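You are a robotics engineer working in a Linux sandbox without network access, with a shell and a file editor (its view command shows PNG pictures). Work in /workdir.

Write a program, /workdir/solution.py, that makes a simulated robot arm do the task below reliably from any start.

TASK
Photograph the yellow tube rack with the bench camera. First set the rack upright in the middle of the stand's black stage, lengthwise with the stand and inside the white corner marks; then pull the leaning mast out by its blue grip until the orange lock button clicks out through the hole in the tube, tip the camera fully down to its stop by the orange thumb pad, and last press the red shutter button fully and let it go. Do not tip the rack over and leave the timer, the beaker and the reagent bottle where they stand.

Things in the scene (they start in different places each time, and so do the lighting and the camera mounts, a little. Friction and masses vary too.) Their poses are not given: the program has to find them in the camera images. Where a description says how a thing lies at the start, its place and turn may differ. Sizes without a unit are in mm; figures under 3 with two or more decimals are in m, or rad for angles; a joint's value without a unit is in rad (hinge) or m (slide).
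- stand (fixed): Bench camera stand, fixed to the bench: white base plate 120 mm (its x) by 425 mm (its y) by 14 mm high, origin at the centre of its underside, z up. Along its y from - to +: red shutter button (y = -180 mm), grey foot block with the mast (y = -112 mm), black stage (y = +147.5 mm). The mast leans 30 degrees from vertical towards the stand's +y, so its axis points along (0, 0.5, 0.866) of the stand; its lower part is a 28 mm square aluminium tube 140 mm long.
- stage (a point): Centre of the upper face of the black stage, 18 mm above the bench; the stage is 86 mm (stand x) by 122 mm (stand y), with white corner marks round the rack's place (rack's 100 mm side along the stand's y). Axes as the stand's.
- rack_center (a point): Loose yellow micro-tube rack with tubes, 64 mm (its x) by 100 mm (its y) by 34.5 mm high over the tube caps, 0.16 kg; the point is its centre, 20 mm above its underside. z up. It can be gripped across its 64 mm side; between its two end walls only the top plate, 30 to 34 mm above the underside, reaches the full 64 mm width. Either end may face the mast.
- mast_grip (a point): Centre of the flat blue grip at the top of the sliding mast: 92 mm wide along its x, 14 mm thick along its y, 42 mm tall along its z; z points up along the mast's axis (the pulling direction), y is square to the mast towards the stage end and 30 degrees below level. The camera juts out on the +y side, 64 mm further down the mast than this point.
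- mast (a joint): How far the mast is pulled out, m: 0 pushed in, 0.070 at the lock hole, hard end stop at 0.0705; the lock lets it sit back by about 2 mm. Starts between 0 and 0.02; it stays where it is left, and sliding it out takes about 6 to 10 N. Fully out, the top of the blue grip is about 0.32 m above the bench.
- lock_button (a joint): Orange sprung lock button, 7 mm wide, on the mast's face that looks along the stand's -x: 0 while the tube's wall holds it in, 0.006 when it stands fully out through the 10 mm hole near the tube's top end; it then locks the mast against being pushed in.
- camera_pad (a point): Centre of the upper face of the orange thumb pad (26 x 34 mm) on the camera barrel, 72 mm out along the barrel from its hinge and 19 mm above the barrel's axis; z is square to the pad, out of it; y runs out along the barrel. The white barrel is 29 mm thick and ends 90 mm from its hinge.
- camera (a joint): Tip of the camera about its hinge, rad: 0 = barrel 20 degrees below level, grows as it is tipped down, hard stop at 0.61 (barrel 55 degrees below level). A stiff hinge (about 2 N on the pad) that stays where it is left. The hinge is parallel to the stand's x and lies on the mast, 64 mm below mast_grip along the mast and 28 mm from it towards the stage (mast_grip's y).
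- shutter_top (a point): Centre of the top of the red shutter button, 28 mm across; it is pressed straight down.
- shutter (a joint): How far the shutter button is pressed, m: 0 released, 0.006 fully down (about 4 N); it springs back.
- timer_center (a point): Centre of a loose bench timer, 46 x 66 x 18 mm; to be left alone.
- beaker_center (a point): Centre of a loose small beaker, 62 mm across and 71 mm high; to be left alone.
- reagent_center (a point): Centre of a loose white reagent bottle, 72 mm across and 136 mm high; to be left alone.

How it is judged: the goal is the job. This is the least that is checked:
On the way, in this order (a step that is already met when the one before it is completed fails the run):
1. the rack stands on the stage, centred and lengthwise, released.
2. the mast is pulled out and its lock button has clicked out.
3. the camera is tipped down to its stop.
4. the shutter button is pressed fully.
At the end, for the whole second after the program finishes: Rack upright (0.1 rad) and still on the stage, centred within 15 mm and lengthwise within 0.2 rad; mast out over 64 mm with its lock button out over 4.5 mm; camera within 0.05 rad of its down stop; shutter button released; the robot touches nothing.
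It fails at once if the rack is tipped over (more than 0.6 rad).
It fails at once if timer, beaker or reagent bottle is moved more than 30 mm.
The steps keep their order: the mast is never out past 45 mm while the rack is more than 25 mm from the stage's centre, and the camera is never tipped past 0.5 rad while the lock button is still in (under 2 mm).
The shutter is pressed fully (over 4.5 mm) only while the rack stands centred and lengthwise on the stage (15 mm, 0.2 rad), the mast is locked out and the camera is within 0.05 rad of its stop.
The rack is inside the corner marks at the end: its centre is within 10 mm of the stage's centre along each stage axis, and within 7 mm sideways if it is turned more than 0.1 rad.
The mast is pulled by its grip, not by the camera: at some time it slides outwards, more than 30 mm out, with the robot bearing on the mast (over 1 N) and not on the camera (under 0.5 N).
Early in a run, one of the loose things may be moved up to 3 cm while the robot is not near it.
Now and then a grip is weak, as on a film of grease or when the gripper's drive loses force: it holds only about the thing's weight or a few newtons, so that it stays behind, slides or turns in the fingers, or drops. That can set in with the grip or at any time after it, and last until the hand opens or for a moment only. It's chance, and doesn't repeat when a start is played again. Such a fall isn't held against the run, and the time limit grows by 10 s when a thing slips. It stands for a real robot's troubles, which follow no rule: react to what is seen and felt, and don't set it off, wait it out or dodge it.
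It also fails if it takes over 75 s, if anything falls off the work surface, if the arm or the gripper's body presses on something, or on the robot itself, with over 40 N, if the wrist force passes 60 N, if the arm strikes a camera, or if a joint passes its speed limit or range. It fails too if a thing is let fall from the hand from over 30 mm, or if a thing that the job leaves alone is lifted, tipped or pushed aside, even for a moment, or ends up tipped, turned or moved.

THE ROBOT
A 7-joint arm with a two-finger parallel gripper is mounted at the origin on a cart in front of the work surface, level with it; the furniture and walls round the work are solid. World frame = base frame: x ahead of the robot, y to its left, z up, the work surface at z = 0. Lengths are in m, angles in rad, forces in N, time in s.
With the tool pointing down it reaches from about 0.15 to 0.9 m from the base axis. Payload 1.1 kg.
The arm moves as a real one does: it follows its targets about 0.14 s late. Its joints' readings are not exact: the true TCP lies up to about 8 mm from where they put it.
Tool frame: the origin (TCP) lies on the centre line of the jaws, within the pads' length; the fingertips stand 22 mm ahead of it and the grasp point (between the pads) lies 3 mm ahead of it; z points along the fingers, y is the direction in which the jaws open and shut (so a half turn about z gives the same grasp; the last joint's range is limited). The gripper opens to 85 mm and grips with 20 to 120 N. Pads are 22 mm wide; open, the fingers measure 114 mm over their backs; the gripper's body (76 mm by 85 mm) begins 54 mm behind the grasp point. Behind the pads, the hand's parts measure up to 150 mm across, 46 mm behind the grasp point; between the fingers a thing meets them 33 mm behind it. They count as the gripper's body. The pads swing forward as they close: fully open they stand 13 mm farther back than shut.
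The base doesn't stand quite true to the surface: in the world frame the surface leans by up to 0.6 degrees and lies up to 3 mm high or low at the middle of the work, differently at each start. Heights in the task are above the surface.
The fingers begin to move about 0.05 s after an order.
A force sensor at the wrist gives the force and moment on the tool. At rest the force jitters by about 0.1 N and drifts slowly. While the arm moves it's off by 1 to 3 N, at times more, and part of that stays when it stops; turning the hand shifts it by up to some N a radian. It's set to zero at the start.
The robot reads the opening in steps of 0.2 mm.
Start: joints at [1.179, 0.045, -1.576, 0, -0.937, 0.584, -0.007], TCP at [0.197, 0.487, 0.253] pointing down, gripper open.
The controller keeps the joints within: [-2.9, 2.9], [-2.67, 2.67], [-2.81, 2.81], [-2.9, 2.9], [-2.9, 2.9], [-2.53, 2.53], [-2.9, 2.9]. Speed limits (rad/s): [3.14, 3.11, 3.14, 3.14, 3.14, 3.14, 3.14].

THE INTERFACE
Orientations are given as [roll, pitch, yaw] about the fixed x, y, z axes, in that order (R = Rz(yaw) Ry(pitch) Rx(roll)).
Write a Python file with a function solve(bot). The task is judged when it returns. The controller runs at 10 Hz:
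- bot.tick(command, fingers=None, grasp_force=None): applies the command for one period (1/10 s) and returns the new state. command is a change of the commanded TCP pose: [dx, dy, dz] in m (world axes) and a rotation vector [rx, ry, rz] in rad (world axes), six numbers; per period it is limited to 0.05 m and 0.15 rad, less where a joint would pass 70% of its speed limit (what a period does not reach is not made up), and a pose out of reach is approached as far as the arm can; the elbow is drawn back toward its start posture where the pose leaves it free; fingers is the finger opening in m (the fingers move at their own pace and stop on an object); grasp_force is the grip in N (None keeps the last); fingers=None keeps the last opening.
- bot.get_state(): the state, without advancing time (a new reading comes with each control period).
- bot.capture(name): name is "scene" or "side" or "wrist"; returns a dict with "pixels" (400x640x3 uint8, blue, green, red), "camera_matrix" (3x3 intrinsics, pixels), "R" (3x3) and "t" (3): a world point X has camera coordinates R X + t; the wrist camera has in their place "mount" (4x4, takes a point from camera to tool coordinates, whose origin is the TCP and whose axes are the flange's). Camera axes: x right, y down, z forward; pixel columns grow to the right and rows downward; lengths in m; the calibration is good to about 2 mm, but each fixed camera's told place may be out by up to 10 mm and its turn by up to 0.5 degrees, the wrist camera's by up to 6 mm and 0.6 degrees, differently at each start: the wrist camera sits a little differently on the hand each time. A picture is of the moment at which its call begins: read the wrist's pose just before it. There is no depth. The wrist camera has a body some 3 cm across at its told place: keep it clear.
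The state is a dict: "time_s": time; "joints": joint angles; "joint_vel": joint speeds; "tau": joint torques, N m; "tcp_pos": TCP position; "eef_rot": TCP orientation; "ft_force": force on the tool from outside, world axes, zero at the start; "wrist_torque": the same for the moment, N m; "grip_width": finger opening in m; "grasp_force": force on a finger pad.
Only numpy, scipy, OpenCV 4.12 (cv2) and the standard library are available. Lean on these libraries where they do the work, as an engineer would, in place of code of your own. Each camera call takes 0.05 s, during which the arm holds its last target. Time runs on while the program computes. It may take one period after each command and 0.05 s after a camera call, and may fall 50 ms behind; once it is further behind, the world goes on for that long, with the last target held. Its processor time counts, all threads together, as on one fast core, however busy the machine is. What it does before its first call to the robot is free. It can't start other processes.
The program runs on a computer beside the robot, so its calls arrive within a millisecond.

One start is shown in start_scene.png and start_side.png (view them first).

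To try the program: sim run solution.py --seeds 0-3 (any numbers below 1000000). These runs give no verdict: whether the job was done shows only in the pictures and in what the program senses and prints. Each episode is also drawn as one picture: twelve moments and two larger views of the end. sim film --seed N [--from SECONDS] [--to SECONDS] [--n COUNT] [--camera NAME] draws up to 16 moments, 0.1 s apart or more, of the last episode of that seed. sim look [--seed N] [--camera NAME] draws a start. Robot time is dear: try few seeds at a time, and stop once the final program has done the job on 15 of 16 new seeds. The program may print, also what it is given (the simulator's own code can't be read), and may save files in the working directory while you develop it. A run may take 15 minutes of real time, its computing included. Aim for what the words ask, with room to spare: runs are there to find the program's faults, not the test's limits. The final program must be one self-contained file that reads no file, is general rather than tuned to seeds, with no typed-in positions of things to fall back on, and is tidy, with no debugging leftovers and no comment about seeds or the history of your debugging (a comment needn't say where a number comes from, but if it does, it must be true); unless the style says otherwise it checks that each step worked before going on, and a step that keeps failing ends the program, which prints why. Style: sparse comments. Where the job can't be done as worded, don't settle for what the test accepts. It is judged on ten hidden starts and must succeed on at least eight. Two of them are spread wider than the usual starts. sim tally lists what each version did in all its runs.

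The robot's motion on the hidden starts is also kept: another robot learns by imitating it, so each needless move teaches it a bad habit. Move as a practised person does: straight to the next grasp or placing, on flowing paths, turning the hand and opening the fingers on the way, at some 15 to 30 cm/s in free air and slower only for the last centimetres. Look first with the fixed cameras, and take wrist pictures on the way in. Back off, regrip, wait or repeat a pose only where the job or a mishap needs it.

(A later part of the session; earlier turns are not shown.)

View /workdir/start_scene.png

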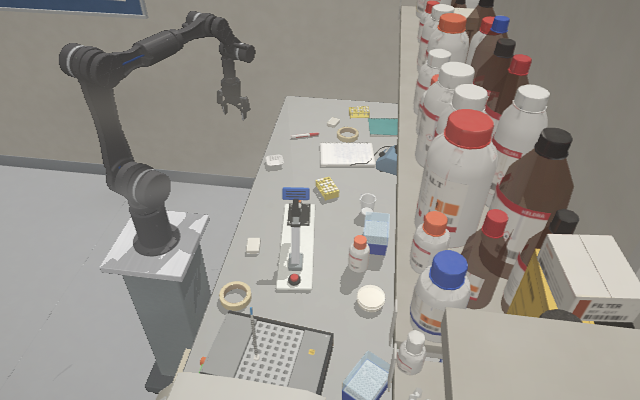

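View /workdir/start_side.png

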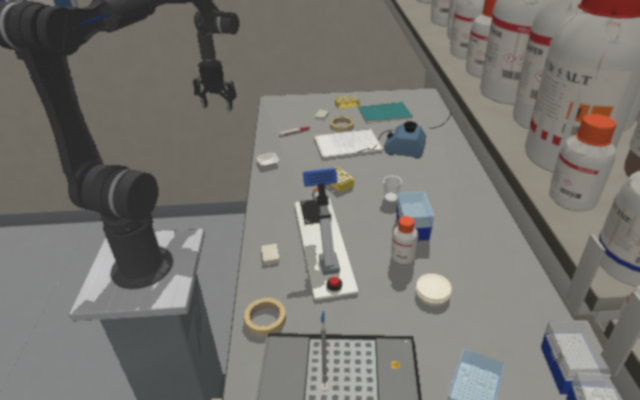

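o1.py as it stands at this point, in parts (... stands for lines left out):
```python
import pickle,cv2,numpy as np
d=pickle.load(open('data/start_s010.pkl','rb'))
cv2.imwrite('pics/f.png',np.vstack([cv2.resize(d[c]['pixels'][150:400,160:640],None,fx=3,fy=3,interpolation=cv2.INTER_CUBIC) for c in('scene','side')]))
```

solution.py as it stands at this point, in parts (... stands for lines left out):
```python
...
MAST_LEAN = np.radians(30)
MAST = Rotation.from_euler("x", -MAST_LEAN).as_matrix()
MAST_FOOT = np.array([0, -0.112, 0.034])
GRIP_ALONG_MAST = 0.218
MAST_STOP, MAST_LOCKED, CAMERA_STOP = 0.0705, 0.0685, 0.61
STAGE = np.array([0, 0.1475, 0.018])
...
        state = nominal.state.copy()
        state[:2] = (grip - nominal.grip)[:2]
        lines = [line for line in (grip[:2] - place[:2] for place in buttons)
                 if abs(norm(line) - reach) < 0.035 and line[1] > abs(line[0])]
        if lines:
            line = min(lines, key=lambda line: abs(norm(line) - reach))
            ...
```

```bash
cd /workdir; sed -i 's/abs(norm(line) - reach) < 0.035/abs(norm(line) - reach) < 0.05/; s/^GRIP_ALONG_MAST = 0.218/GRIP_ALONG_MAST = 0.222/' solution.py
python3 - <<'E'
import pickle,solution as S
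d=pickle.load(open('data/start_s057.pkl','rb'));c=d['side'];v=S.View(c['pixels'],c['camera_matrix'],c['R'],c['t'])
n=S.Stand([0,0,0,0,0,0,.01,0]);print(S.sized_blobs(v,'grip',n.grip[2],n.solid('grip')),v.blobs('grip'))
E
cat > hooks.py <<'E'


import pickle, time, sys, traceback
np.set_printoptions(precision=4, suppress=True, linewidth=200)
_solve = solve
LOG = dict(ticks=[], looks=[], fixed=[], ev=[])
class Rec:
    def __init__(s, b): s.b = b; s.t = time.process_time()
    def get_state(s): return s.b.get_state()
    def capture(s, n):
        c = s.b.capture(n); s.last = c
        if n != 'wrist' or not LOG['fixed']: LOG['fixed'].append((n, c))
        return c
    def tick(s, c, f=None, g=None):
        if 'tamper' in globals(): f, g = tamper(s, f, g)
        st = s.b.tick(c, f, g)
        fr = sys._getframe(1); names = []
        while fr: names.append(fr.f_code.co_name); fr = fr.f_back
        s.names = names
        LOG['ticks'].append((st, np.array(c), f, [n for n in names[1:5] if n not in ('solve', '<module>')])); return st
_look = Job.look
def look(self, *parts):
    t = time.process_time(); before = (self.stand.state.copy(), self.covariance.copy(), self.rack.copy())
    _look(self, *parts)
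    LOG['looks'].append(dict(st=self.arm.state, shot=self.bot.last, mount=self.mount, parts=parts, before=before, stand=self.stand.state.copy(), sd=np.sqrt(np.diag(self.covariance)), rack=self.rack.copy(), held=self.held,
        ok=[p for p in parts if self.seen.get(p) == self.arm.ticks], cpu=time.process_time() - t, tick=self.arm.ticks))
Job.look = look
_feel = Arm.feel
def feel(self, d, free, limit, thr, zero, *a):
    p = self.lead[:3]; r = _feel(self, d, free, limit, thr, zero, *a)
    print(f"  feel t={self.state['time_s']:.1f} {sys._getframe(1).f_code.co_name} {r} free={free*1e3:.1f} went={(self.position-p)@d*1e3:.1f} F={(zero-self.force)@d:.1f}"); return r
Arm.feel = feel
_placed = Job.rack_is_placed
def placed(self):
    r = _placed(self); print('  placed', r, ((self.rack[:3] - self.stand.point(STAGE)) @ self.stand.axes * 1e3).round(1), round(nearest_angle(self.rack[5] - self.stand.pose[5], 0, np.pi), 3)); return r
Job.rack_is_placed = placed
def solve(bot):
    try: _solve(Rec(bot))
    except Exception: traceback.print_exc(file=sys.stdout)
    tag = str(time.time_ns()); pickle.dump(LOG, open(f'/workdir/data/run_{tag}.pkl', 'wb')); print('TAG', tag, 'maxcpu', round(max([l['cpu'] for l in LOG['looks']] + [0]), 3))
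E
cat > dev.sh <<'E'
#!/bin/bash
cat solution.py hooks.py $2 > dev.py
sim run dev.py --seeds $1 | tee last.txt
awk '/^seed [0-9]+:/{s=$2; sub(":","",s)} /TAG/{system("mv data/run_"$2".pkl data/run_s"s".pkl")}' last.txt
E
chmod +x dev.sh
cat > show.py <<'E'
import pickle,sys,cv2,numpy as np,solution as S
from scipy.spatial.transform import Rotation as Rot
np.set_printoptions(precision=4,suppress=True,linewidth=220)
L=pickle.load(open(f'data/run_s{sys.argv[1]}.pkl','rb'))
def mkview(l):
    st=l['st'];A=Rot.from_euler('xyz',st['eef_rot']).as_matrix();M=l['mount'];R=(A@M[:3,:3]).T
    v=S.View(l['shot']['pixels'],l['shot']['camera_matrix'],R,-R@(st['tcp_pos']+A@M[:3,3]))
    for s in S.hand_solids(st['grip_width']):v.blocked|=v.cover(st['tcp_pos']+s@A.T,3)
    return v
if 't' in sys.argv[2]:
    sd=S.Stand(L['looks'][-1]['stand']);p0=None;t0=0
    for s,c,f,n in L['ticks']:
        p=(s['tcp_pos']-sd.pose[:3])@sd.axes;v=0 if p0 is None else np.linalg.norm(p-p0)/(s['time_s']-t0);p0=p;t0=s['time_s']
        print(f"{s['time_s']:5.2f}",(p*1e3).round(1),f"v={v*100:4.1f} rot={np.linalg.norm(c[3:]):.2f}",(s['ft_force']@sd.axes).round(1),round(s['grip_width']*1e3,1),round(s['grasp_force']),*n[:3])
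if 'l' in sys.argv[2]:
    for i,l in enumerate(L['looks']):print(i,f"{l['st']['time_s']:5.2f}",l['parts'],l['ok'],l['stand'],(l['sd'][[0,1,2,6]]*1e3).round(1),l['rack'] if 'rack' in l['parts'] else '')
if 'p' in sys.argv[2]:
    T=[];idx=eval(sys.argv[3]) if len(sys.argv)>3 else range(len(L['looks']))
    for i in idx:
        l=L['looks'][i];v=mkview(l);im=l['shot']['pixels'].copy();sd=S.Stand(l['stand'])
        cv2.drawContours(im,cv2.findContours(v.blocked,cv2.RETR_LIST,cv2.CHAIN_APPROX_NONE)[0],-1,(255,0,255),1)
        for p in l['parts']:
            s=S.to_world(l['rack'],S.RACK_SOLID) if p=='rack' else sd.solid(p)
            if v.depth(s).min()>.02:cv2.polylines(im,[(v.hull(s)*16).astype(np.int32)],True,(0,255,0) if p in l['ok'] else (0,0,255),1,16,4)
        cv2.putText(im,f"{i} {l['st']['time_s']:.1f}",(5,25),0,.8,(0,0,255),2);T.append(im)
    n=3 if len(T)<=12 else 5
    while len(T)%n:T.append(T[0]*0)
    m=np.vstack([np.hstack(T[i:i+n]) for i in range(0,len(T),n)]);k=1920/m.shape[1]
    cv2.imwrite('pics/f.png',cv2.resize(m,None,fx=k,fy=k,interpolation=cv2.INTER_AREA))
E
./dev.sh 0-0; python3 show.py 0 tlp
```

View /workdir/pics/f.png

```text
[(array([0.79151121, 0.23425012, 0.23491789]), 1.9509941817757475)] [(array([547.84928954, 372.36454694]), 715.5), (array([635.90794979, 170.26220363]), 119.5), (array([395.08037825, 148.42123361]), 775.5), (array([89.7694704 , 22.75233645]), 107.0), (array([48.82601626,  3.5203252 ]), 102.5)]
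seed 0: ran (26.05 s)
  peaks (forces smoothed over 0.04 s; joint_speed as a share of its limit): {'wrist_N': 23.21, 'joint_speed': 0.35}
  printed:
      feel t=7.0 carry_rack True free=0.0 went=7.6 F=10.5
      placed True [ 0.1  0.5 32.5] 0.001
      feel t=13.1 pull_mast True free=56.9 went=71.3 F=21.2
      feel t=13.7 pull_mast False free=0.0 went=0.9 F=0.6
    The mast has not locked; taking the grip again.
      feel t=16.5 pull_mast True free=-11.1 went=2.4 F=20.4
      feel t=17.1 pull_mast False free=0.0 went=0.4 F=1.5
    The mast has not locked; taking the grip again.
      feel t=19.9 pull_mast True free=-10.2 went=2.5 F=17.1
      feel t=20.6 pull_mast False free=0.0 went=0.8 F=1.3
    The mast has not locked; taking the grip again.
      feel t=23.5 pull_mast True free=-9.0 went=3.0 F=22.4
      feel t=24.1 pull_mast False free=0.0 went=0.6 F=1.0
    The mast has not locked; taking the grip again.
    Stopped: the mast could not be pulled out to its lock.
    TAG 1799225023254350813 maxcpu 0.031
seed 0 drawn, picture: /workdir/pics/film_26_0.png
1 run
 0.25 [-448.9  307.3  249.9] v= 0.0 rot=0.01 [-0.3 -0.2 -0.1] 85.1 0 move pick_rack place_rack
 0.35 [-446.7  308.2  250.3] v= 2.4 rot=0.04 [-1.2  0.3  0.8] 85.1 0 move pick_rack place_rack
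 0.45 [-437.1  311.6  247. ] v=10.8 rot=0.07 [-0.9 -0.2  0.9] 85.1 0 move pick_rack place_rack
 0.60 [-415.5  317.9  236.8] v=16.4 rot=0.08 [-1.9 -0.8 -0. ] 85.1 0 move pick_rack place_rack
 0.70 [-397.5  323.2  229.1] v=20.3 rot=0.08 [-2.3 -0.5  0.1] 85.1 0 move pick_rack place_rack
 0.80 [-375.2  328.6  219.1] v=25.1 rot=0.08 [-2.2 -0.1 -0.7] 85.1 0 move pick_rack place_rack
 0.95 [-347.3  333.5  205.7] v=20.9 rot=0.08 [-2.6 -1.5 -0.9] 85.1 0 move pick_rack place_rack
 1.05 [-329.4  337.1  198.4] v=19.6 rot=0.08 [-2.9 -0.7 -0.2] 85.1 0 move pick_rack place_rack
 1.15 [-307.8  340.9  189.1] v=23.8 rot=0.08 [-2.4 -0.8 -0.6] 85.1 0 move pick_rack place_rack
 1.30 [-280.5  344.7  176. ] v=20.4 rot=0.08 [-4.3 -1.8 -1. ] 85.1 0 move pick_rack place_rack
 1.40 [-262.7  348.3  168.8] v=19.6 rot=0.08 [-4.1 -0.4 -1. ] 85.1 0 move pick_rack place_rack
 1.50 [-241.1  352.1  159.5] v=23.8 rot=0.08 [-3.9 -0.9 -0.9] 85.1 0 move pick_rack place_rack
 1.65 [-214.   355.9  146.1] v=20.3 rot=0.07 [-4.1 -1.6 -0.6] 85.1 0 move pick_rack place_rack
 1.75 [-199.1  359.   137.4] v=17.5 rot=0.04 [-4.  -1.6 -1.1] 85.1 0 move pick_rack place_rack
 1.90 [-184.4  360.   119.6] v=15.4 rot=0.01 [-3.8 -2.9 -0.9] 85.1 0 move pick_rack place_rack
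 2.00 [-179.2  363.5  107.1] v=14.0 rot=0.00 [-4.  -2.6 -0.4] 85.1 0 move pick_rack place_rack
 2.10 [-177.7  364.7   89.5] v=17.7 rot=0.00 [-4.5 -2.6 -0.7] 85.1 0 move pick_rack place_rack
 2.20 [-178.2  363.2   70.6] v=18.9 rot=0.00 [-5.3 -3.1 -1.5] 85.1 0 move pick_rack place_rack
 2.30 [-178.4  362.5   54.8] v=15.8 rot=0.00 [-4.8 -2.2 -1.3] 85.1 0 finish pick_rack place_rack
 2.40 [-178.3  362.3   42.8] v=12.1 rot=0.00 [-4.5 -2.6 -2. ] 85.1 0 finish pick_rack place_rack
 2.50 [-178.3  362.3   35. ] v= 7.8 rot=0.00 [-4.5 -3.  -1.9] 85.1 0 finish pick_rack place_rack
 2.60 [-178.2  362.4   31.5] v= 3.4 rot=0.00 [-4.4 -2.8 -1.5] 79.5 0 close pick_rack place_rack
 2.70 [-178.   362.7   31. ] v= 0.6 rot=0.00 [-4.3 -2.5 -1.4] 65.8 0 close pick_rack place_rack
 2.80 [-177.8  363.    31.4] v= 0.5 rot=0.00 [-8.6 -3.3 17. ] 62.5 52 close pick_rack place_rack
 2.90 [-177.9  363.1   31.4] v= 0.0 rot=0.00 [-8.6 -3.4 16.9] 62.5 52 close pick_rack place_rack
 3.00 [-177.8  363.1   31.4] v= 0.0 rot=0.00 [-8.7 -3.6 16.9] 62.5 52 move carry_rack place_rack
 3.15 [-177.9  363.    31.4] v= 0.1 rot=0.00 [-7.3 -2.6  7. ] 62.5 52 move carry_rack place_rack
 3.25 [-178.2  361.9   33. ] v= 1.9 rot=0.00 [-3.9 -2.6 -3.7] 62.5 55 move carry_rack place_rack
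 3.35 [-178.8  359.2   41.2] v= 8.7 rot=0.00 [-4.6 -4.  -3.7] 62.5 55 move carry_rack place_rack
 3.45 [-177.7  360.5   55.8] v=14.6 rot=0.01 [-4.7 -2.6 -2.4] 62.5 55 move carry_rack place_rack
 3.60 [-175.2  360.1   72.5] v=11.3 rot=0.03 [-5.1 -2.  -3.3] 62.5 55 move carry_rack place_rack
 3.70 [-170.1  354.4   78.1] v= 9.5 rot=0.05 [-5.2 -2.5 -3.1] 62.5 55 move carry_rack place_rack
 3.80 [-159.3  344.4   82.3] v=15.4 rot=0.06 [-4.  -1.8 -2.1] 62.5 55 move carry_rack place_rack
 3.90 [-146.8  327.9   82. ] v=20.7 rot=0.06 [-3.7 -2.5 -3.9] 62.5 55 move carry_rack place_rack
 4.05 [-130.2  307.3   80.6] v=17.6 rot=0.06 [-3.7 -1.6 -3.1] 62.5 55 move carry_rack place_rack
 4.15 [-120.1  295.7   79.7] v=15.4 rot=0.06 [-3.8 -1.4 -3.3] 62.5 55 move carry_rack place_rack
 4.25 [-107.2  280.6   79.2] v=19.9 rot=0.06 [-3.  -1.8 -2.5] 62.5 55 move carry_rack place_rack
 4.35 [-93.5 265.2  78.7] v=20.7 rot=0.06 [-2.7 -1.8 -3.6] 62.5 55 move carry_rack place_rack
 4.50 [-76.2 246.3  78. ] v=17.1 rot=0.06 [-2.7 -0.7 -3.3] 62.5 55 move carry_rack place_rack
 4.60 [-65.9 234.7  77.9] v=15.6 rot=0.06 [-2.3  0.3 -3. ] 62.5 55 move carry_rack place_rack
 4.70 [-53.6 218.8  77.8] v=20.1 rot=0.06 [-2.2 -1.2 -2.4] 62.5 55 move carry_rack place_rack
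 4.80 [-40.6 202.6  77.5] v=20.8 rot=0.06 [-2.  -0.8 -3.5] 62.5 55 move carry_rack place_rack
 4.95 [-23.7 183.6  76.8] v=17.0 rot=0.05 [-1.1 -0.2 -3.1] 62.5 55 finish carry_rack place_rack
 5.05 [-14.8 174.3  76.2] v=12.9 rot=0.03 [-1.  -0.6 -3.2] 62.5 55 finish carry_rack place_rack
 5.15 [ -7.1 165.9  75.4] v=11.4 rot=0.01 [-1.3 -1.3 -3.7] 62.5 55 finish carry_rack place_rack
 5.30 [ -2.7 160.9  74.7] v= 4.4 rot=0.00 [-0.3 -0.2 -3.4] 62.5 55 move carry_rack place_rack
 5.40 [ -2.3 160.2  74.7] v= 0.8 rot=0.00 [-1.   0.2 -3.4] 62.5 55 finish carry_rack place_rack
 5.50 [ -1.8 158.7  74.5] v= 1.5 rot=0.00 [-0.8 -0.2 -3.3] 62.5 55 finish carry_rack place_rack
 5.60 [ -2.7 155.6  73.7] v= 3.4 rot=0.00 [-1.2 -0.6 -3.2] 62.5 55 finish carry_rack place_rack
 5.75 [ -2.9 153.2  73.9] v= 1.6 rot=0.00 [-0.5 -0.4 -3. ] 62.5 55 move carry_rack place_rack
 5.85 [ -2.9 152.6  73.5] v= 0.7 rot=0.00 [-0.6 -0.1 -3. ] 62.5 55 move carry_rack place_rack
 5.95 [ -3.1 151.5  71.9] v= 2.0 rot=0.00 [-0.5 -0.2 -2.8] 62.5 55 move carry_rack place_rack
 6.05 [ -2.1 150.1  69.4] v= 3.0 rot=0.00 [-0.9 -0.2 -2.5] 62.5 55 move feel feel
 6.15 [ -0.9 148.5  65. ] v= 4.9 rot=0.00 [-0.6 -0.1 -2.7] 62.5 55 move feel feel
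 6.25 [ -0.8 146.9  60. ] v= 5.3 rot=0.00 [-1.1 -0.5 -3.2] 62.5 55 move feel feel
 6.35 [ -0.8 146.1  56.5] v= 3.6 rot=0.00 [-0.9 -0.2 -2.9] 62.5 55 move feel feel
 6.45 [ -0.6 146.1  54.6] v= 1.9 rot=0.00 [-0.9 -0.1 -3.1] 62.5 55 move feel feel
 6.55 [ -0.5 146.2  53.3] v= 1.3 rot=0.00 [-1.  -0.5 -2.9] 62.5 55 move feel feel
 6.65 [ -0.4 146.2  52.1] v= 1.3 rot=0.00 [-0.8 -0.2 -3.1] 62.5 55 move feel feel
 6.75 [ -0.4 146.2  50.8] v= 1.3 rot=0.00 [-0.8  0.  -2.8] 62.5 55 move feel feel
 6.85 [ -0.4 146.2  49.5] v= 1.3 rot=0.00 [-0.7 -0.1 -2.9] 62.5 55 move feel feel
 6.95 [ -0.4 146.2  48.7] v= 0.8 rot=0.00 [-3.2  0.4  7.3] 62.5 56 move feel feel
 7.05 [ -0.1 146.5  48.1] v= 0.7 rot=0.00 [-0.6 -0.2 -0.3] 68.3 0 open let_go_of_rack place_rack
 7.15 [ -0.3 146.3  47.1] v= 1.1 rot=0.00 [-1.1 -0.1 -1.1] 81.6 0 open let_go_of_rack place_rack
 7.25 [ -0.3 146.2  46.8] v= 0.2 rot=0.00 [-1.  -0.1 -1.2] 85.1 0 move let_go_of_rack place_rack
 7.35 [ -0.4 146.2  46.9] v= 0.1 rot=0.00 [-0.5  0.4 -1.6] 85.1 0 move let_go_of_rack place_rack
 7.45 [ -2.4 144.2  53. ] v= 6.7 rot=0.00 [-1.3 -0.2 -2.6] 85.1 0 move let_go_of_rack place_rack
 7.55 [ -1.6 144.2  70. ] v=17.1 rot=0.00 [-0.6  0.1 -1.9] 85.1 0 move let_go_of_rack place_rack
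 7.65 [  0.4 145.2  92.8] v=22.9 rot=0.00 [-1.1 -0.9 -1.3] 85.1 0 move let_go_of_rack place_rack
 7.80 [  1.3 147.5 121.1] v=18.9 rot=0.02 [-0.4  0.4 -1. ] 79.5 0 move extend_mast
 7.90 [ -1.1 147.1 135.3] v=14.4 rot=0.06 [-1.   0.3 -1. ] 65.8 0 move extend_mast
 8.00 [ -2.5 147.2 150.9] v=15.6 rot=0.10 [-1.2 -0.2 -1. ] 51.1 0 move extend_mast
 8.15 [ -2.1 143.9 168.1] v=11.7 rot=0.12 [-0.2 -0.5 -1.4] 44.9 0 move extend_mast
 8.25 [ -2.9 139.7 176.5] v= 9.5 rot=0.12 [ 0.9 -0.8 -1.6] 44.9 0 move extend_mast
 8.35 [ -2.9 135.4 186.9] v=11.2 rot=0.12 [ 0.9 -1.4 -1.2] 44.9 0 move extend_mast
 8.50 [ -2.6 130.5 200.5] v= 9.7 rot=0.12 [ 2.3 -0.1 -1.8] 44.9 0 move extend_mast
 8.60 [ -3.2 126.3 209.1] v= 9.5 rot=0.12 [ 3.  -1.4 -2.3] 44.9 0 move extend_mast
 8.70 [ -3.1 122.  219.7] v=11.5 rot=0.12 [ 3.3 -1.8 -1.5] 44.9 0 move extend_mast
 8.85 [ -2.8 117.  233.4] v= 9.7 rot=0.12 [ 3.4 -1.3 -2.4] 44.9 0 move extend_mast
 8.95 [ -3.3 112.7 242.3] v= 9.9 rot=0.12 [ 3.1 -3.  -2.1] 44.9 0 move extend_mast
 9.05 [ -3.1 106.8 252.2] v=11.5 rot=0.11 [ 4.2 -3.  -1.4] 44.9 0 move extend_mast
 9.20 [ -3.2  96.4 264.8] v=10.9 rot=0.10 [ 5.6 -3.3 -1.7] 44.9 0 move extend_mast
 9.30 [ -3.6  86.9 273.4] v=12.9 rot=0.10 [ 5.1 -3.5 -2.1] 44.9 0 move extend_mast
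 9.40 [ -2.1  73.5 284.9] v=17.7 rot=0.08 [ 4.9 -4.4  0.2] 44.9 0 move extend_mast
 9.55 [ -1.1  56.4 294.9] v=13.3 rot=0.05 [ 6.  -4.3 -0.5] 44.9 0 move extend_mast
 9.65 [ -1.9  47.  295.3] v= 9.4 rot=0.02 [ 6.1 -5.6  0.3] 44.9 0 move extend_mast
 9.75 [ -1.4  38.1 289.3] v=10.7 rot=0.00 [ 6.  -5.4 -0.1] 44.9 0 move extend_mast
 9.85 [ -2.2  29.5 278.5] v=13.8 rot=0.00 [ 5.7 -5.1  0. ] 44.9 0 move extend_mast
 9.95 [ -1.9  22.6 266.8] v=13.6 rot=0.00 [ 5.6 -4.8 -0.8] 44.9 0 move extend_mast
10.05 [ -1.4  16.4 256. ] v=12.5 rot=0.00 [ 5.6 -4.3 -0.9] 44.9 0 finish extend_mast
10.15 [ -1.2  11.  246.9] v=10.6 rot=0.00 [ 5.9 -4.5 -1.2] 44.9 0 finish extend_mast
10.25 [ -1.1   7.5 240.8] v= 7.0 rot=0.00 [ 5.3 -5.2 -0.7] 44.9 0 finish extend_mast
10.35 [ -0.8   6.  238.1] v= 3.1 rot=0.00 [ 6.  -5.4 -0.9] 39.1 0 close pull_mast extend_mast
10.45 [ -0.5   5.8 237.6] v= 0.6 rot=0.00 [ 5.8 -4.8 -0.7] 24.2 0 close pull_mast extend_mast
10.55 [ -0.4   5.9 237.6] v= 0.1 rot=0.00 [ 5.6 -4.5 -0.2] 13.5 45 close pull_mast extend_mast
10.65 [ -0.4   5.9 237.6] v= 0.0 rot=0.00 [ 5.1 -4.6  1. ] 13.5 45 close pull_mast extend_mast
10.75 [ -0.4   5.8 237.6] v= 0.0 rot=0.00 [ 4.4 -5.1  0.7] 13.5 45 move feel feel
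10.85 [ -0.4   5.9 237.6] v= 0.0 rot=0.00 [ 5.7 -5.1 -0.7] 13.5 45 move feel feel
10.95 [ -0.4   6.3 238.5] v= 1.0 rot=0.00 [  6.2  -2.5 -11.4] 13.5 44 move feel feel
11.05 [ -0.4   9.6 244.5] v= 6.8 rot=0.00 [  3.6  -1.5 -11.4] 13.5 44 move feel feel
11.15 [ -0.5  14.4 253. ] v= 9.8 rot=0.00 [  2.   -1.1 -11.7] 13.5 44 move feel feel
11.25 [ -0.6  19.  261. ] v= 9.2 rot=0.00 [  3.3  -2.7 -10.1] 13.5 44 move feel feel
11.35 [ -0.6  23.  268. ] v= 8.1 rot=0.00 [ 3.9 -4.9 -9.2] 13.5 44 move feel feel
11.45 [ -0.6  26.8 274.7] v= 7.8 rot=0.00 [ 4.7 -6.4 -8.9] 13.5 44 move feel feel
11.55 [ -0.7  30.2 280.8] v= 7.0 rot=0.00 [ 5.  -6.8 -7.7] 13.5 44 move feel feel
11.65 [ -0.7  32.8 285.2] v= 5.1 rot=0.00 [ 5.  -7.4 -6.7] 13.5 44 move feel feel
11.75 [ -0.7  34.2 287.7] v= 2.8 rot=0.00 [ 5.4 -8.2 -7. ] 13.5 44 move feel feel
11.85 [ -0.7  34.9 289. ] v= 1.5 rot=0.00 [ 5.5 -8.1 -7.1] 13.5 44 move feel feel
11.95 [ -0.8  35.5 290. ] v= 1.1 rot=0.00 [ 6.6 -7.8 -7.5] 13.5 44 move feel feel
12.05 [ -0.8  36.1 291. ] v= 1.2 rot=0.00 [ 6.4 -7.8 -7.6] 13.5 44 move feel feel
12.15 [ -0.8  36.7 292.1] v= 1.2 rot=0.00 [ 7.3 -7.7 -7.3] 13.5 44 move feel feel
12.25 [ -0.8  37.2 293.1] v= 1.2 rot=0.00 [ 7.4 -7.3 -7.3] 13.5 44 move feel feel
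12.35 [ -0.8  37.8 294.1] v= 1.2 rot=0.00 [ 7.5 -7.4 -7.3] 13.5 44 move feel feel
12.45 [ -0.8  38.4 295.2] v= 1.2 rot=0.00 [ 6.8 -7.9 -6.7] 13.5 44 move feel feel
12.55 [ -0.8  39.  296.2] v= 1.2 rot=0.00 [ 6.9 -7.9 -6.3] 13.5 44 move feel feel
12.65 [ -0.8  39.6 297.3] v= 1.3 rot=0.00 [ 6.5 -7.6 -5.2] 13.5 44 move feel feel
12.75 [ -0.8  40.3 298.4] v= 1.2 rot=0.00 [ 5.8 -8.1 -4.9] 13.5 44 move feel feel
12.85 [ -0.8  40.4 298.7] v= 0.4 rot=0.00 [  6.7 -10.5 -10.1] 13.5 43 move feel feel
12.95 [ -0.8  40.4 298.7] v= 0.0 rot=0.00 [  7.6 -13.3 -15.1] 13.5 42 move feel feel
13.05 [ -0.8  40.5 298.7] v= 0.0 rot=0.00 [  8.5 -15.5 -19.2] 13.5 41 move feel feel
13.15 [ -0.8  40.5 298.8] v= 0.1 rot=0.00 [  8.1 -15.1 -18.1] 13.5 42 move feel feel
13.25 [ -0.8  40.5 298.8] v= 0.0 rot=0.00 [  6.9 -15.8 -17.8] 13.5 42 move feel feel
13.35 [ -0.8  40.5 298.7] v= 0.1 rot=0.00 [  5.5 -14.3 -10.8] 13.5 42 move feel feel
13.45 [ -0.8  40.5 298.7] v= 0.0 rot=0.00 [  2.8 -11.2  -2.5] 13.5 44 move feel feel
13.55 [ -0.8  40.4 298.5] v= 0.2 rot=0.00 [ 1.9 -9.8  2.9] 13.5 45 move feel feel
13.65 [ -0.8  40.1 297.9] v= 0.7 rot=0.00 [ 3.8 -9.8  2.6] 13.5 45 move feel feel
13.75 [ -0.   40.5 297.2] v= 1.1 rot=0.00 [ 6.3 -4.7 -0.5] 19.3 0 open extend_mast
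13.85 [  0.5  40.9 297.2] v= 0.6 rot=0.00 [ 5.9 -4.9 -0.7] 34.2 0 open extend_mast
13.95 [  0.4  40.9 297.6] v= 0.5 rot=0.00 [ 5.4 -4.9 -0.5] 44.9 0 open extend_mast
14.05 [  0.4  40.8 298.4] v= 0.7 rot=0.00 [ 5.5 -4.7 -0.5] 44.9 0 finish extend_mast
14.15 [  0.4  40.8 299. ] v= 0.6 rot=0.00 [ 5.6 -4.5 -0.5] 44.9 0 finish extend_mast
14.25 [  0.3  40.9 299.1] v= 0.2 rot=0.00 [ 5.7 -4.9 -0.4] 44.9 0 finish extend_mast
14.40 [ -0.2  41.  299.2] v= 0.3 rot=0.00 [ 6.1 -5.1 -0.7] 44.9 0 move extend_mast
14.50 [ -1.1  40.5 299.7] v= 1.1 rot=0.00 [ 5.7 -4.8 -1.1] 44.9 0 move extend_mast
14.65 [ -0.4  42.8 306.7] v= 4.9 rot=0.00 [ 5.9 -5.5 -0.9] 44.9 0 move extend_mast
14.75 [ -0.2  47.7 314.3] v= 9.1 rot=0.00 [ 5.9 -5.4 -0.7] 44.9 0 move extend_mast
14.90 [ -0.4  56.  325. ] v= 9.0 rot=0.00 [ 5.7 -5.2 -0.7] 44.9 0 move extend_mast
15.00 [ -0.7  58.9 329.5] v= 5.4 rot=0.00 [ 5.5 -4.9 -0.5] 44.9 0 move extend_mast
15.10 [ -0.3  59.6 330.8] v= 1.5 rot=0.00 [ 6.1 -4.9 -0.9] 44.9 0 move extend_mast
15.20 [ -0.8  58.1 326.6] v= 4.5 rot=0.00 [ 5.9 -4.7  0.2] 44.9 0 move extend_mast
15.30 [ -1.3  52.1 315.3] v=12.8 rot=0.00 [ 5.7 -5.  -1.1] 44.9 0 finish extend_mast
15.40 [ -1.4  45.6 306. ] v=11.3 rot=0.00 [ 5.8 -5.3 -0.8] 44.9 0 finish extend_mast
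15.50 [ -1.   41.5 300.7] v= 6.7 rot=0.00 [ 6.  -5.5 -0.7] 44.9 0 finish extend_mast
15.60 [ -0.5  39.9 298.7] v= 2.7 rot=0.00 [ 6.2 -5.6 -0.7] 39.1 0 close pull_mast extend_mast
15.70 [ -0.1  39.7 298.4] v= 0.5 rot=0.00 [ 6.1 -4.8 -0.5] 24.2 0 close pull_mast extend_mast
15.80 [  0.1  40.1 298.2] v= 0.6 rot=0.00 [ 5.4 -5.3 -0.2] 13.5 45 close pull_mast extend_mast
15.90 [  0.   40.1 298.2] v= 0.0 rot=0.00 [ 6.7 -4.8 -0.5] 13.5 45 close pull_mast extend_mast
16.00 [  0.1  40.1 298.2] v= 0.0 rot=0.00 [ 6.6 -4.7 -0.3] 13.5 45 move feel feel
16.10 [  0.   40.1 298.2] v= 0.0 rot=0.00 [ 6.7 -4.7 -0.1] 13.5 45 move feel feel
16.20 [  0.   40.1 298.1] v= 0.0 rot=0.00 [ 6.4 -4.9 -0.4] 13.5 45 move feel feel
16.30 [ -0.   40.1 298.1] v= 0.0 rot=0.00 [ 7.7 -5.4 -0.7] 13.5 45 move feel feel
16.40 [ -0.   40.2 298.4] v= 0.3 rot=0.00 [ 9.1 -6.7 -6.2] 13.5 44 move feel feel
16.50 [ -0.   40.8 299.5] v= 1.2 rot=0.00 [ 10.9 -12.1 -20.4] 13.5 42 move feel feel
16.60 [ -0.   40.8 299.5] v= 0.0 rot=0.00 [ 12.1 -12.3 -19.5] 13.5 42 move feel feel
16.70 [ -0.   40.8 299.5] v= 0.0 rot=0.00 [ 12.2 -12.3 -19.8] 13.5 42 move feel feel
16.80 [ -0.   40.8 299.5] v= 0.0 rot=0.00 [ 12.2 -12.2 -19.5] 13.5 42 move feel feel
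16.90 [ -0.   40.8 299.4] v= 0.0 rot=0.00 [ 11.4 -10.4 -12.7] 13.5 43 move feel feel
17.00 [  0.   40.8 299.4] v= 0.1 rot=0.00 [ 9.1 -7.5 -4.7] 13.5 44 move feel feel
17.10 [  0.   40.7 299.1] v= 0.3 rot=0.00 [ 8.2 -7.   1.9] 13.5 45 move feel feel
17.20 [  0.   40.1 297.8] v= 1.4 rot=0.00 [ 6.1 -5.2 -1.1] 19.3 0 open extend_mast
17.30 [  0.   40.2 297.8] v= 0.1 rot=0.00 [ 5.9 -5.1 -0.5] 34.2 0 open extend_mast
17.40 [  0.1  40.3 298.1] v= 0.4 rot=0.00 [ 5.7 -5.2 -0.7] 44.9 0 open extend_mast
17.50 [  0.2  40.4 299. ] v= 0.9 rot=0.00 [ 5.8 -5.4 -0.7] 44.9 0 finish extend_mast
17.60 [  0.4  40.7 299.5] v= 0.6 rot=0.00 [ 5.8 -5.4 -1.2] 44.9 0 finish extend_mast
17.70 [  0.3  40.9 299.9] v= 0.5 rot=0.00 [ 5.7 -5.2 -1. ] 44.9 0 finish extend_mast
17.85 [  0.2  41.4 300.2] v= 0.4 rot=0.00 [ 5.6 -4.8 -1.3] 44.9 0 move extend_mast
17.95 [  0.1  42.5 301.5] v= 1.6 rot=0.00 [ 5.6 -4.7 -0.7] 44.9 0 move extend_mast
18.10 [  0.4  46.3 306.6] v= 4.2 rot=0.00 [ 5.7 -5.4 -1. ] 44.9 0 move extend_mast
18.20 [  0.   50.  313.1] v= 7.5 rot=0.00 [ 5.5 -5.9 -1.6] 44.9 0 move extend_mast
18.35 [  0.5  56.4 324.9] v= 9.0 rot=0.00 [ 6.1 -5.  -0.4] 44.9 0 move extend_mast
18.45 [  0.1  59.1 329.8] v= 5.6 rot=0.00 [ 5.6 -4.9 -0.1] 44.9 0 move extend_mast
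18.55 [  0.2  59.8 331.1] v= 1.5 rot=0.00 [ 6.2 -4.9 -0.4] 44.9 0 move extend_mast
18.65 [ -0.3  58.2 326.5] v= 4.9 rot=0.00 [ 5.5 -4.  -0.6] 44.9 0 move extend_mast
18.75 [ -0.8  52.1 315.6] v=12.6 rot=0.00 [ 6.  -5.1 -0.5] 44.9 0 finish extend_mast
18.85 [ -1.1  45.5 306.6] v=11.2 rot=0.00 [ 5.7 -5.  -1.1] 44.9 0 finish extend_mast
18.95 [ -0.6  41.5 301.2] v= 6.7 rot=0.00 [ 6.  -4.9 -1.2] 44.9 0 finish extend_mast
19.05 [ -0.1  39.8 299.1] v= 2.7 rot=0.00 [ 6.3 -5.3 -0.8] 39.1 0 close pull_mast extend_mast
19.15 [ -0.   39.9 298.6] v= 0.6 rot=0.00 [ 6.2 -5.  -0.6] 24.2 0 close pull_mast extend_mast
19.25 [  0.   40.3 298.5] v= 0.4 rot=0.00 [ 5.7 -5.5  0.1] 13.5 45 close pull_mast extend_mast
19.35 [  0.   40.3 298.4] v= 0.0 rot=0.00 [ 5.9 -4.8  0. ] 13.5 45 close pull_mast extend_mast
19.45 [ -0.   40.3 298.4] v= 0.0 rot=0.00 [ 5.8 -4.9  0.1] 13.5 45 move feel feel
19.55 [ -0.   40.2 298.4] v= 0.0 rot=0.00 [ 6.5 -5.5 -0.1] 13.5 45 move feel feel
19.65 [  0.   40.3 298.4] v= 0.1 rot=0.00 [ 6.5 -5.5  0.2] 13.5 45 move feel feel
19.75 [ -0.   40.3 298.5] v= 0.0 rot=0.00 [ 6.5 -5.5  0. ] 13.5 45 move feel feel
19.85 [ -0.   40.3 298.6] v= 0.1 rot=0.00 [ 7.5 -7.9 -5.6] 13.5 44 move feel feel
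19.95 [ -0.   41.  299.8] v= 1.4 rot=0.00 [  7.8 -10.9 -17.6] 13.5 42 move feel feel
20.05 [ -0.   41.  299.8] v= 0.0 rot=0.00 [  9.6 -13.4 -20.5] 13.5 42 move feel feel
20.15 [ -0.   41.  299.8] v= 0.0 rot=0.00 [ 10.  -13.5 -20.4] 13.5 42 move feel feel
20.25 [ -0.   41.  299.8] v= 0.0 rot=0.00 [ 10.1 -12.2 -18.3] 13.5 42 move feel feel
20.35 [ -0.   41.  299.7] v= 0.0 rot=0.00 [  9.4  -9.4 -11.4] 13.5 43 move feel feel
20.45 [ -0.   41.  299.7] v= 0.0 rot=0.00 [ 7.6 -6.4 -2.3] 13.5 44 move feel feel
20.55 [ -0.   40.6 299. ] v= 0.7 rot=0.00 [ 7.2 -7.8  1.8] 13.5 45 move feel feel
20.65 [ -0.1  40.1 297.5] v= 1.6 rot=0.00 [ 6.1 -4.9 -1.1] 19.3 0 open extend_mast
20.75 [ -0.   40.1 297.6] v= 0.1 rot=0.00 [ 6.1 -4.9 -0.4] 34.2 0 open extend_mast
20.85 [ -0.   40.1 297.8] v= 0.2 rot=0.00 [ 5.9 -5.1 -0.4] 44.9 0 open extend_mast
20.95 [  0.   40.2 298.6] v= 0.8 rot=0.00 [ 5.8 -4.8 -0.6] 44.9 0 finish extend_mast
21.05 [  0.2  40.4 299.3] v= 0.7 rot=0.00 [ 5.8 -5.  -0.5] 44.9 0 finish extend_mast
21.15 [  0.2  40.6 299.6] v= 0.4 rot=0.00 [ 6.  -4.7 -0.7] 44.9 0 finish extend_mast
21.30 [  0.   41.2 300.1] v= 0.5 rot=0.00 [ 5.6 -4.6 -0.8] 44.9 0 move extend_mast
21.40 [ -0.1  42.3 302. ] v= 2.2 rot=0.00 [ 5.9 -4.6 -0.7] 44.9 0 move extend_mast
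21.55 [  0.5  45.9 307.4] v= 4.4 rot=0.00 [ 5.2 -4.8 -0.9] 44.9 0 move extend_mast
21.65 [  0.3  49.4 313.6] v= 7.1 rot=0.00 [ 5.6 -4.4 -0.9] 44.9 0 move extend_mast
21.80 [  0.7  56.2 324.8] v= 8.7 rot=0.00 [ 6.1 -4.6 -0.4] 44.9 0 move extend_mast
21.90 [  0.3  58.9 329.7] v= 5.5 rot=0.00 [ 5.7 -4.8  0. ] 44.9 0 move extend_mast
22.00 [  0.4  59.7 330.9] v= 1.5 rot=0.00 [ 5.8 -4.9 -0.5] 44.9 0 move extend_mast
22.10 [ -0.   58.1 326.3] v= 4.9 rot=0.00 [ 5.9 -4.7  0.6] 44.9 0 move extend_mast
22.20 [ -0.6  52.  315.3] v=12.6 rot=0.00 [ 5.7 -4.6 -1.3] 44.9 0 finish extend_mast
22.30 [ -0.8  45.3 306.3] v=11.2 rot=0.00 [ 6.  -4.7 -1. ] 44.9 0 finish extend_mast
22.40 [ -0.3  41.2 301. ] v= 6.8 rot=0.00 [ 5.6 -4.9 -0.8] 44.9 0 finish extend_mast
22.50 [ -0.1  39.8 298.7] v= 2.6 rot=0.00 [ 5.9 -5.  -0.8] 39.1 0 close pull_mast extend_mast
22.60 [  0.   39.9 298.2] v= 0.6 rot=0.00 [ 5.7 -4.9 -0.6] 24.2 0 close pull_mast extend_mast
22.70 [  0.1  40.1 298.1] v= 0.2 rot=0.00 [ 5.9 -6.4 -0.9] 13.5 44 close pull_mast extend_mast
22.80 [  0.1  40.1 298.1] v= 0.0 rot=0.00 [ 5.8 -5.8 -0.1] 13.5 45 close pull_mast extend_mast
22.90 [  0.1  40.1 298.1] v= 0.0 rot=0.00 [ 6.  -6.   0.1] 13.5 45 move feel feel
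23.00 [  0.1  40.1 298.1] v= 0.0 rot=0.00 [ 6.2 -6.2  0.1] 13.5 45 move feel feel
23.10 [  0.1  40.1 298.1] v= 0.0 rot=0.00 [ 6.2 -6.1  0.1] 13.5 45 move feel feel
23.20 [  0.1  40.1 298.1] v= 0.1 rot=0.00 [ 6.2 -6.3  0.3] 13.5 45 move feel feel
23.30 [  0.1  40.2 298.3] v= 0.2 rot=0.00 [ 7.1 -8.  -5.2] 13.5 44 move feel feel
23.40 [  0.1  40.9 299.6] v= 1.5 rot=0.00 [ 6.  -5.3 -6.7] 13.5 44 move feel feel
23.50 [  0.1  41.1 299.9] v= 0.3 rot=0.00 [  9.  -13.6 -21.7] 13.5 41 move feel feel
23.60 [  0.   41.1 299.9] v= 0.0 rot=0.00 [  9.2 -14.  -19.7] 13.5 41 move feel feel
23.70 [  0.   41.1 299.9] v= 0.1 rot=0.00 [  9.3 -14.2 -19.5] 13.5 41 move feel feel
23.80 [  0.1  41.1 299.9] v= 0.0 rot=0.00 [  9.5 -13.3 -18. ] 13.5 42 move feel feel
23.90 [  0.   41.1 299.8] v= 0.1 rot=0.00 [  8.4 -11.1 -10.5] 13.5 43 move feel feel
24.00 [  0.1  41.1 299.8] v= 0.1 rot=0.00 [ 7.  -9.1 -2.4] 13.5 44 move feel feel
24.10 [  0.1  40.9 299.3] v= 0.5 rot=0.00 [  6.9 -10.5   3.5] 13.5 45 move feel feel
24.20 [  0.2  40.6 298. ] v= 1.4 rot=0.00 [ 6.3 -5.1 -1. ] 19.3 0 open extend_mast
24.30 [  0.2  40.5 298. ] v= 0.1 rot=0.00 [ 6.3 -5.1 -0.4] 34.2 0 open extend_mast
24.40 [  0.3  40.7 298.2] v= 0.2 rot=0.00 [ 6.2 -5.1 -0.6] 44.9 0 open extend_mast
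24.50 [  0.4  40.7 298.9] v= 0.7 rot=0.00 [ 5.8 -5.3 -0.6] 44.9 0 finish extend_mast
24.60 [  0.4  41.  299.4] v= 0.6 rot=0.00 [ 5.9 -4.7 -0.4] 44.9 0 finish extend_mast
24.70 [  0.3  41.4 299.7] v= 0.5 rot=0.00 [ 5.5 -4.8 -0.7] 44.9 0 finish extend_mast
0  0.45 ('rack', 'stage') ['rack'] [ 0.5525  0.0904  0.      0.      0.     -0.262   0.01    0.05  ] [12.  14.   4.1  7. ] [0.4709 0.4701 0.0275 0.0017 0.0003 0.5767]
1  0.80 ('rack', 'stage') ['rack'] [ 0.5525  0.0904  0.      0.      0.     -0.262   0.01    0.05  ] [12.1 14.1  4.4  7. ] [0.4706 0.4701 0.0276 0.0007 0.0012 0.5715]
2  1.15 ('rack', 'stage') ['rack'] [ 0.5525  0.0904  0.      0.      0.     -0.262   0.01    0.05  ] [12.2 14.2  4.6  7. ] [ 0.4709  0.4702  0.0275 -0.0008  0.0005  0.5692]
3  1.50 ('rack', 'stage') ['rack'] [ 0.5525  0.0904  0.      0.      0.     -0.262   0.01    0.05  ] [12.3 14.2  4.8  7. ] [ 0.4709  0.4707  0.0271 -0.0017 -0.0049  0.569 ]
4  1.75 ('rack',) ['rack'] [ 0.5525  0.0904  0.      0.      0.     -0.262   0.01    0.05  ] [12.3 14.3  4.9  7. ] [ 0.4697  0.4714  0.029  -0.0024 -0.0068  0.5671]
5  3.00 ('rack', 'stage') ['rack'] [ 0.5525  0.0904  0.      0.      0.     -0.262   0.01    0.05  ] [12.4 14.3  5.1  7. ] [ 0.4701  0.4726  0.0305 -0.0081  0.0091  0.5674]
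6  3.45 ('rack', 'stage') ['rack'] [ 0.5525  0.0904  0.      0.      0.     -0.262   0.01    0.05  ] [12.4 14.4  5.2  7. ] [ 0.4698  0.4702  0.0548 -0.0152  0.0082  0.5657]
7  3.90 ('rack', 'stage') ['rack'] [ 0.5525  0.0904  0.      0.      0.     -0.262   0.01    0.05  ] [12.5 14.4  5.3  7. ] [0.4922 0.4311 0.0809 0.0004 0.0114 0.4214]
8  4.35 ('rack', 'stage') ['rack'] [ 0.5525  0.0904  0.      0.      0.     -0.262   0.01    0.05  ] [12.6 14.5  5.5  7. ] [0.5283 0.3572 0.0775 0.0117 0.0204 0.1677]
9  4.80 ('rack', 'stage') ['rack'] [ 0.5525  0.0904  0.      0.      0.     -0.262   0.01    0.05  ] [12.7 14.6  5.7  7. ] [ 0.5642  0.2834  0.0761  0.0099  0.0131 -0.0856]
10  5.15 ('rack', 'stage') ['rack'] [ 0.5525  0.0904  0.      0.      0.     -0.262   0.01    0.05  ] [12.7 14.6  5.8  7. ] [ 0.5874  0.2396  0.0741 -0.0017 -0.0014 -0.2325]
11  5.60 ('rack', 'stage') ['rack', 'stage'] [ 0.5522  0.0752 -0.0026 -0.0012  0.0022 -0.2486  0.01    0.05  ] [0.9 0.4 2.  7. ] [ 0.5891  0.2283  0.0721  0.0025  0.018  -0.2628]
12  7.65 ('rack', 'stage') ['rack', 'stage'] [ 0.5519  0.0753 -0.0027 -0.0018  0.004  -0.2498  0.01    0.05  ] [0.6 0.3 1.4 7. ] [ 0.5887  0.2188  0.0474  0.002   0.0161 -0.2489]
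13  8.00 ('grip', 'pad', 'stage') ['stage'] [ 0.5516  0.0752 -0.0028 -0.0018  0.0045 -0.2502  0.01    0.05  ] [0.6 0.3 1.5 7. ] 
14  8.35 ('grip', 'pad', 'stage') ['stage'] [ 0.5516  0.0753 -0.0029 -0.0016  0.005  -0.2508  0.01    0.05  ] [0.5 0.4 1.6 7. ] 
15  8.70 ('grip', 'pad', 'stage') ['pad', 'stage'] [ 0.5519  0.0758 -0.0036  0.0022  0.0067 -0.2514  0.0033  0.0299] [0.5 0.3 1.6 2.3] 
16  9.05 ('grip', 'pad', 'stage') ['grip', 'pad', 'stage'] [ 0.5523  0.0764 -0.0044  0.0056  0.0073 -0.2512  0.0061  0.0443] [0.5 0.3 1.5 1.5] 
17  9.40 ('grip', 'pad') ['grip', 'pad'] [ 0.5525  0.0764 -0.0042  0.0031  0.0079 -0.2506  0.0056  0.0435] [0.7 0.6 1.6 1.4] 
18 14.25 ('grip', 'pad') ['grip', 'pad'] [ 0.5525  0.0764 -0.003   0.0009  0.0099 -0.2505  0.0739  0.0397] [0.8 0.7 1.5 1.3] 
19 14.50 ('grip', 'pad') ['grip', 'pad'] [ 0.5523  0.0763 -0.0028  0.0002  0.0107 -0.2504  0.0737  0.0385] [0.8 0.7 1.5 1.3] 
20 14.75 ('grip', 'pad') ['grip', 'pad'] [ 0.5523  0.0762 -0.0026 -0.0005  0.0109 -0.2506  0.0736  0.0381] [0.8 0.8 1.5 1.3] 
21 17.70 ('grip', 'pad') ['grip', 'pad'] [ 0.5523  0.0762 -0.0017 -0.0017  0.0118 -0.2506  0.0729  0.0374] [0.8 0.9 1.5 1.4] 
22 17.95 ('grip', 'pad') ['grip', 'pad'] [ 0.5522  0.0762 -0.0016 -0.002   0.0123 -0.2506  0.0728  0.0371] [0.8 0.9 1.5 1.4] 
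23 18.20 ('grip', 'pad') ['grip', 'pad'] [ 0.5522  0.0761 -0.0015 -0.0027  0.0125 -0.2506  0.0727  0.0369] [0.8 0.9 1.5 1.4] 
24 21.15 ('grip', 'pad') ['grip', 'pad'] [ 0.5521  0.0762 -0.0008 -0.0035  0.0134 -0.2508  0.0716  0.0364] [0.8 0.9 1.5 1.5] 
25 21.40 ('grip', 'pad') ['grip', 'pad'] [ 0.552   0.0762 -0.0008 -0.0037  0.0137 -0.2508  0.0716  0.0363] [0.8 0.9 1.5 1.5] 
26 21.65 ('grip', 'pad') ['grip', 'pad'] [ 0.552   0.0762 -0.0008 -0.004   0.0137 -0.2509  0.0715  0.0363] [0.8 1.  1.5 1.5] 
27 24.70 ('grip', 'pad') ['grip', 'pad'] [ 0.552   0.0762 -0.0001 -0.0049  0.0145 -0.2507  0.0713  0.0361] [0.8 1.  1.5 1.6]
```

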